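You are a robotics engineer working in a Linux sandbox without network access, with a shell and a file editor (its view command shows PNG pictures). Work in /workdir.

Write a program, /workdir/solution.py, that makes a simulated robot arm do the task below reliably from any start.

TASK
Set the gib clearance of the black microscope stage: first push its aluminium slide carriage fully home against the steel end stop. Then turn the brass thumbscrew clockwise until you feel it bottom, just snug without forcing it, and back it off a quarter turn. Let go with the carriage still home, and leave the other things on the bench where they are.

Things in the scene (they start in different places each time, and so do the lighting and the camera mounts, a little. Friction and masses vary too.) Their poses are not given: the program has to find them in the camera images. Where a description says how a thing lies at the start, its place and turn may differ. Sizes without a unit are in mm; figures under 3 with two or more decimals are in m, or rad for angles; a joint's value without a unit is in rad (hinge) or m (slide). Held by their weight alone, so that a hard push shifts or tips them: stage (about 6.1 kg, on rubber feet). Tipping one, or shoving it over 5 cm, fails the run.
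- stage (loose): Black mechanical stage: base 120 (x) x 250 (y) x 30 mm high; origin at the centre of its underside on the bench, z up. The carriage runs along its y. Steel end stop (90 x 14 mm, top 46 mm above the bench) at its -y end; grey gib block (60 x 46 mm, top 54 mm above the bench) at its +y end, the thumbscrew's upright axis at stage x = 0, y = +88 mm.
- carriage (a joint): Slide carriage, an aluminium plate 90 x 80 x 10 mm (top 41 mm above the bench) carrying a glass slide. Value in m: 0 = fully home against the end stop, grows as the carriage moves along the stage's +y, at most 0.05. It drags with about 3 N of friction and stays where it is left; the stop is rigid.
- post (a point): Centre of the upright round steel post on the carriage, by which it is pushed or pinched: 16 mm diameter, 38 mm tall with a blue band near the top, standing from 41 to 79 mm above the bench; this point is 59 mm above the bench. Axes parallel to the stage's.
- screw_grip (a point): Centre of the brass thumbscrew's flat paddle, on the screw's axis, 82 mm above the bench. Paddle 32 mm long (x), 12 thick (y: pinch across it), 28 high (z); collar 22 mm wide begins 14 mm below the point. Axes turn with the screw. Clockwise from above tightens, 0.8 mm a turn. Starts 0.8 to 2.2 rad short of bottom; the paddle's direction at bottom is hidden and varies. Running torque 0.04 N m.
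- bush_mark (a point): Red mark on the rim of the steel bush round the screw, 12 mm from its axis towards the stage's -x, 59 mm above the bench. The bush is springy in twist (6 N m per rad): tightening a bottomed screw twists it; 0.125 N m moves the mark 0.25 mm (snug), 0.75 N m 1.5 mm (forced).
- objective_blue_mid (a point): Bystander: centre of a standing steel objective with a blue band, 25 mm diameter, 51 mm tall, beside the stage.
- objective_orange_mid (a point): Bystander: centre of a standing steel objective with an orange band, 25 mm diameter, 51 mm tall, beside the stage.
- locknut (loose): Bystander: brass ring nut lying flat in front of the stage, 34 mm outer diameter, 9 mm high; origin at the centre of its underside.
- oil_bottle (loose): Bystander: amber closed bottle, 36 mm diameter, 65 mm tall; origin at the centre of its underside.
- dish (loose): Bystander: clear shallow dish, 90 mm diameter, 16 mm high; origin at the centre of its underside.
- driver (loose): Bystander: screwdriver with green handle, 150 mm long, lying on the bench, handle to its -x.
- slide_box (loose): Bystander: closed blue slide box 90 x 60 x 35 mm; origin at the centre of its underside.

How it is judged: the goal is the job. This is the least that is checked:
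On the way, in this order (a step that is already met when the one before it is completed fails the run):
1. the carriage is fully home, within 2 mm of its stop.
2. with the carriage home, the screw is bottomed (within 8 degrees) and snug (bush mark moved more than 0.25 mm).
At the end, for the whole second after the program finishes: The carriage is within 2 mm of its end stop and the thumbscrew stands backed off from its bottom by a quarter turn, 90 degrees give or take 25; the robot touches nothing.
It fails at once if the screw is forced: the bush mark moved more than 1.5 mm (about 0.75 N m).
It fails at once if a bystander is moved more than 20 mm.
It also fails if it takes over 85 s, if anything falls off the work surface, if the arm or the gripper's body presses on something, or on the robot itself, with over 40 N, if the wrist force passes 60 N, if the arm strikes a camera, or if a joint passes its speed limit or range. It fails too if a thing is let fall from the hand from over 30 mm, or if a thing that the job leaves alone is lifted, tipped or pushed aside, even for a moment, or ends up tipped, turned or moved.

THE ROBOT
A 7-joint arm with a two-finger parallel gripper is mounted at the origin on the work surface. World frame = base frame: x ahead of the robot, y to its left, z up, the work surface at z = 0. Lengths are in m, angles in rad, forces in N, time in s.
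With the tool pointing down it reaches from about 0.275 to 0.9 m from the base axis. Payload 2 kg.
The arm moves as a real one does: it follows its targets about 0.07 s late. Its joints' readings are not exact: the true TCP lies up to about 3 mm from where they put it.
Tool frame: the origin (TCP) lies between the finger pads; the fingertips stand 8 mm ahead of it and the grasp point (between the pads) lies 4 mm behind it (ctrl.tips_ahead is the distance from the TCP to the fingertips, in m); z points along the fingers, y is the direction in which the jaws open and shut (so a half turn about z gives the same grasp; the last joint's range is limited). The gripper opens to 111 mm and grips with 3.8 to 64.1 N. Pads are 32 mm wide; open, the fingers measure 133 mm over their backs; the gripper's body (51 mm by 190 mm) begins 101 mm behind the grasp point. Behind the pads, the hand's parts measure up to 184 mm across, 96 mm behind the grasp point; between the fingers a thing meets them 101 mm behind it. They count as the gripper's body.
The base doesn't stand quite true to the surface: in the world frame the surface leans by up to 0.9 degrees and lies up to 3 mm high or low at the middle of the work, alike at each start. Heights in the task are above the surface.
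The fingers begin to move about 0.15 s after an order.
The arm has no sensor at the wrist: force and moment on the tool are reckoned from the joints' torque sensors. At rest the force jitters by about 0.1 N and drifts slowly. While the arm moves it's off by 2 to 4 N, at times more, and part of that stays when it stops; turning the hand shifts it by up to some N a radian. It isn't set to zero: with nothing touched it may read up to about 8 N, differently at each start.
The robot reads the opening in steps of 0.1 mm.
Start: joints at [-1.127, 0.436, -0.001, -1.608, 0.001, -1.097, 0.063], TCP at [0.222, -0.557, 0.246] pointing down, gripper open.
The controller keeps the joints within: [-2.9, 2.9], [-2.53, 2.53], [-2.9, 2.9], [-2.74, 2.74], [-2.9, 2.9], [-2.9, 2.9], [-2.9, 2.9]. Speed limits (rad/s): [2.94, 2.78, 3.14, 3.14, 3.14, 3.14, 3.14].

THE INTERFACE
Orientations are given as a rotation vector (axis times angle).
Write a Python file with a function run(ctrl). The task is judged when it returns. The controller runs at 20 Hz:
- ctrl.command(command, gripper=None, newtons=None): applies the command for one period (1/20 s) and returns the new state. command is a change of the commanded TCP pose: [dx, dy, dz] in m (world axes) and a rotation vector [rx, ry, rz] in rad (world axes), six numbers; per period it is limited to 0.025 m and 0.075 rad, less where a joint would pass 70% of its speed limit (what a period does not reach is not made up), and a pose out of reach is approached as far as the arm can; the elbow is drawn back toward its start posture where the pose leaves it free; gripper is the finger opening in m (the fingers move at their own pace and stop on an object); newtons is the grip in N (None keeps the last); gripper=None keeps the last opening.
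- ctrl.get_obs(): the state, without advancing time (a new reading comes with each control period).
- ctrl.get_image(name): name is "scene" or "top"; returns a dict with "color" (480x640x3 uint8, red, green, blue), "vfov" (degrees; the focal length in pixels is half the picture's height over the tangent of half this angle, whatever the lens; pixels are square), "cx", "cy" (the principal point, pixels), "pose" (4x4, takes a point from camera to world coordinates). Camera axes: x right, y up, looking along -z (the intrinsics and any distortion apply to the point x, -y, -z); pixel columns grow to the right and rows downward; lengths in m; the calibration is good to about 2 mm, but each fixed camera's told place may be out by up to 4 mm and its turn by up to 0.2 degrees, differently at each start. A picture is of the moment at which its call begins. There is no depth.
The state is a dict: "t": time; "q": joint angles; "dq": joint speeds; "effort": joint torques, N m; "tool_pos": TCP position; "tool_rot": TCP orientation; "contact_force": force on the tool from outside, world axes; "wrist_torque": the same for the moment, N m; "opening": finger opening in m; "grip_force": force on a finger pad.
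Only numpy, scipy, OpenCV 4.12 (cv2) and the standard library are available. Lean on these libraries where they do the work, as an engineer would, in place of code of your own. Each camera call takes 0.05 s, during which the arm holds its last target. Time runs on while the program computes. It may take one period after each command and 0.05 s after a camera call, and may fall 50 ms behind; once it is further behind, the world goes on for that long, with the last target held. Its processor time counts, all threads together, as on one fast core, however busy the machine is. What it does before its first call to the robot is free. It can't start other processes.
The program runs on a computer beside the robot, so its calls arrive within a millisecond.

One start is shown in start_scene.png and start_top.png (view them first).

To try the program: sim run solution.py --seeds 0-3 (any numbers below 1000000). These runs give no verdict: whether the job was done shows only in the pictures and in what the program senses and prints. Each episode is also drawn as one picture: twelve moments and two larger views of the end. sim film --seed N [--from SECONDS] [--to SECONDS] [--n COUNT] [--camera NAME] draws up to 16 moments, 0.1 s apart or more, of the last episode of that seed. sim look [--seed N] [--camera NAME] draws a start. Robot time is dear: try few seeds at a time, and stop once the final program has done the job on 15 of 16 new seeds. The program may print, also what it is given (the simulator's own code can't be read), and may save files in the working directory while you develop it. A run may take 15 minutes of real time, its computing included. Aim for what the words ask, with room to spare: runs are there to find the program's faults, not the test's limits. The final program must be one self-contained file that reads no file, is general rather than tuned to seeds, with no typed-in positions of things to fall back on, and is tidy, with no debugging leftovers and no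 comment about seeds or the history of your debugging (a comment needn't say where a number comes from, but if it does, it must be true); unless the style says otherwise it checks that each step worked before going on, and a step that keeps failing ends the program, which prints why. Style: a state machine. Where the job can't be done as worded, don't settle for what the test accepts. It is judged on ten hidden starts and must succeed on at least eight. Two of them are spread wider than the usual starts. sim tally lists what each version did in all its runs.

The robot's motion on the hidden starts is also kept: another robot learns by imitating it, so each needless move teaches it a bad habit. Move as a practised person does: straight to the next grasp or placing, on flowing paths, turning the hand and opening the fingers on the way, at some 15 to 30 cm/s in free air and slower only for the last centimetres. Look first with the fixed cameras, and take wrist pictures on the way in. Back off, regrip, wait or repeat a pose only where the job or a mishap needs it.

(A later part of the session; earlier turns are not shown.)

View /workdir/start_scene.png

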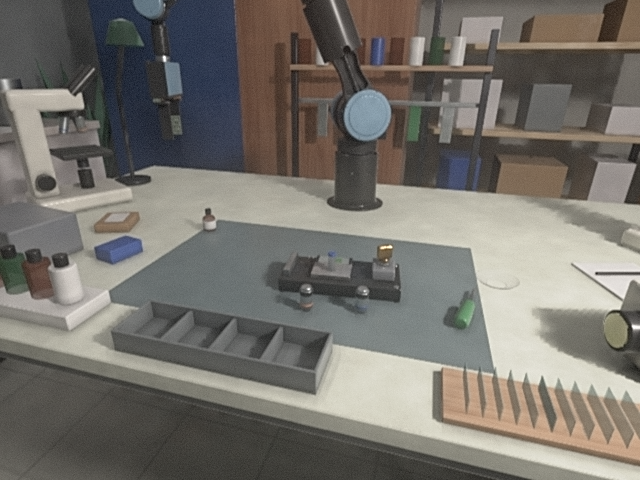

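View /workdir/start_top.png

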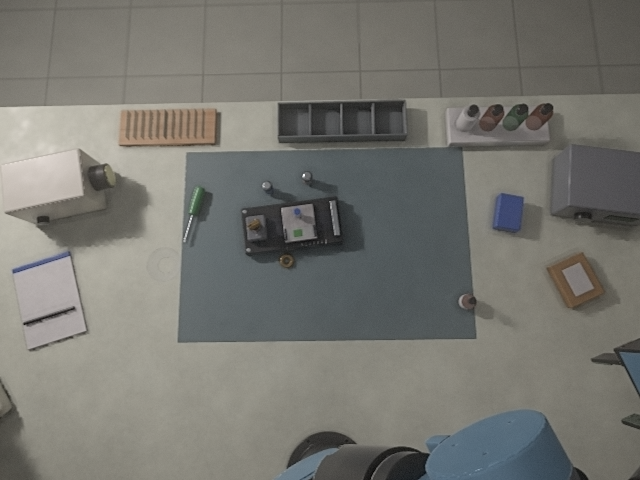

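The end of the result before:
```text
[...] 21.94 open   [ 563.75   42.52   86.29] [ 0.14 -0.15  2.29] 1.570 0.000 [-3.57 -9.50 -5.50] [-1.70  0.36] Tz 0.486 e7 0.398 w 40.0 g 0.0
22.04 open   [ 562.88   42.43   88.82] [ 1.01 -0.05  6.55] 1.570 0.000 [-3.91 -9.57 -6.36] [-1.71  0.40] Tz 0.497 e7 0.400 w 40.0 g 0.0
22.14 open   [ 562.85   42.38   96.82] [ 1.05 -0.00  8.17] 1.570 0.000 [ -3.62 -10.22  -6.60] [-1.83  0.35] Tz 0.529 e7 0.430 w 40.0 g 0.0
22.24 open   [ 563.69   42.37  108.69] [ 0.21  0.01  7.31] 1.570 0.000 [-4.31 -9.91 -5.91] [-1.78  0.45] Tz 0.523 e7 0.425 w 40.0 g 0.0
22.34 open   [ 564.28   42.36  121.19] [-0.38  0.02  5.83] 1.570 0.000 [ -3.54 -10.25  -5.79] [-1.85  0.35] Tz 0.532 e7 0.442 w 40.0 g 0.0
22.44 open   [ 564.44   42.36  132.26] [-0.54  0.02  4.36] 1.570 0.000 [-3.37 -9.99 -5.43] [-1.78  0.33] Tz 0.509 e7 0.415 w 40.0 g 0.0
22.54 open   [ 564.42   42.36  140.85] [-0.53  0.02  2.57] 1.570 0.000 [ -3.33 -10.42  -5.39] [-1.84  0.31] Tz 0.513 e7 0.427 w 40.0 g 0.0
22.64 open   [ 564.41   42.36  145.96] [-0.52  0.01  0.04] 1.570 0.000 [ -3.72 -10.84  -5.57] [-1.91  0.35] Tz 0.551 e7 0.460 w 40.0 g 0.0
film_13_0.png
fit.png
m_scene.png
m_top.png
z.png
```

View /workdir/pics/film_13_0.png

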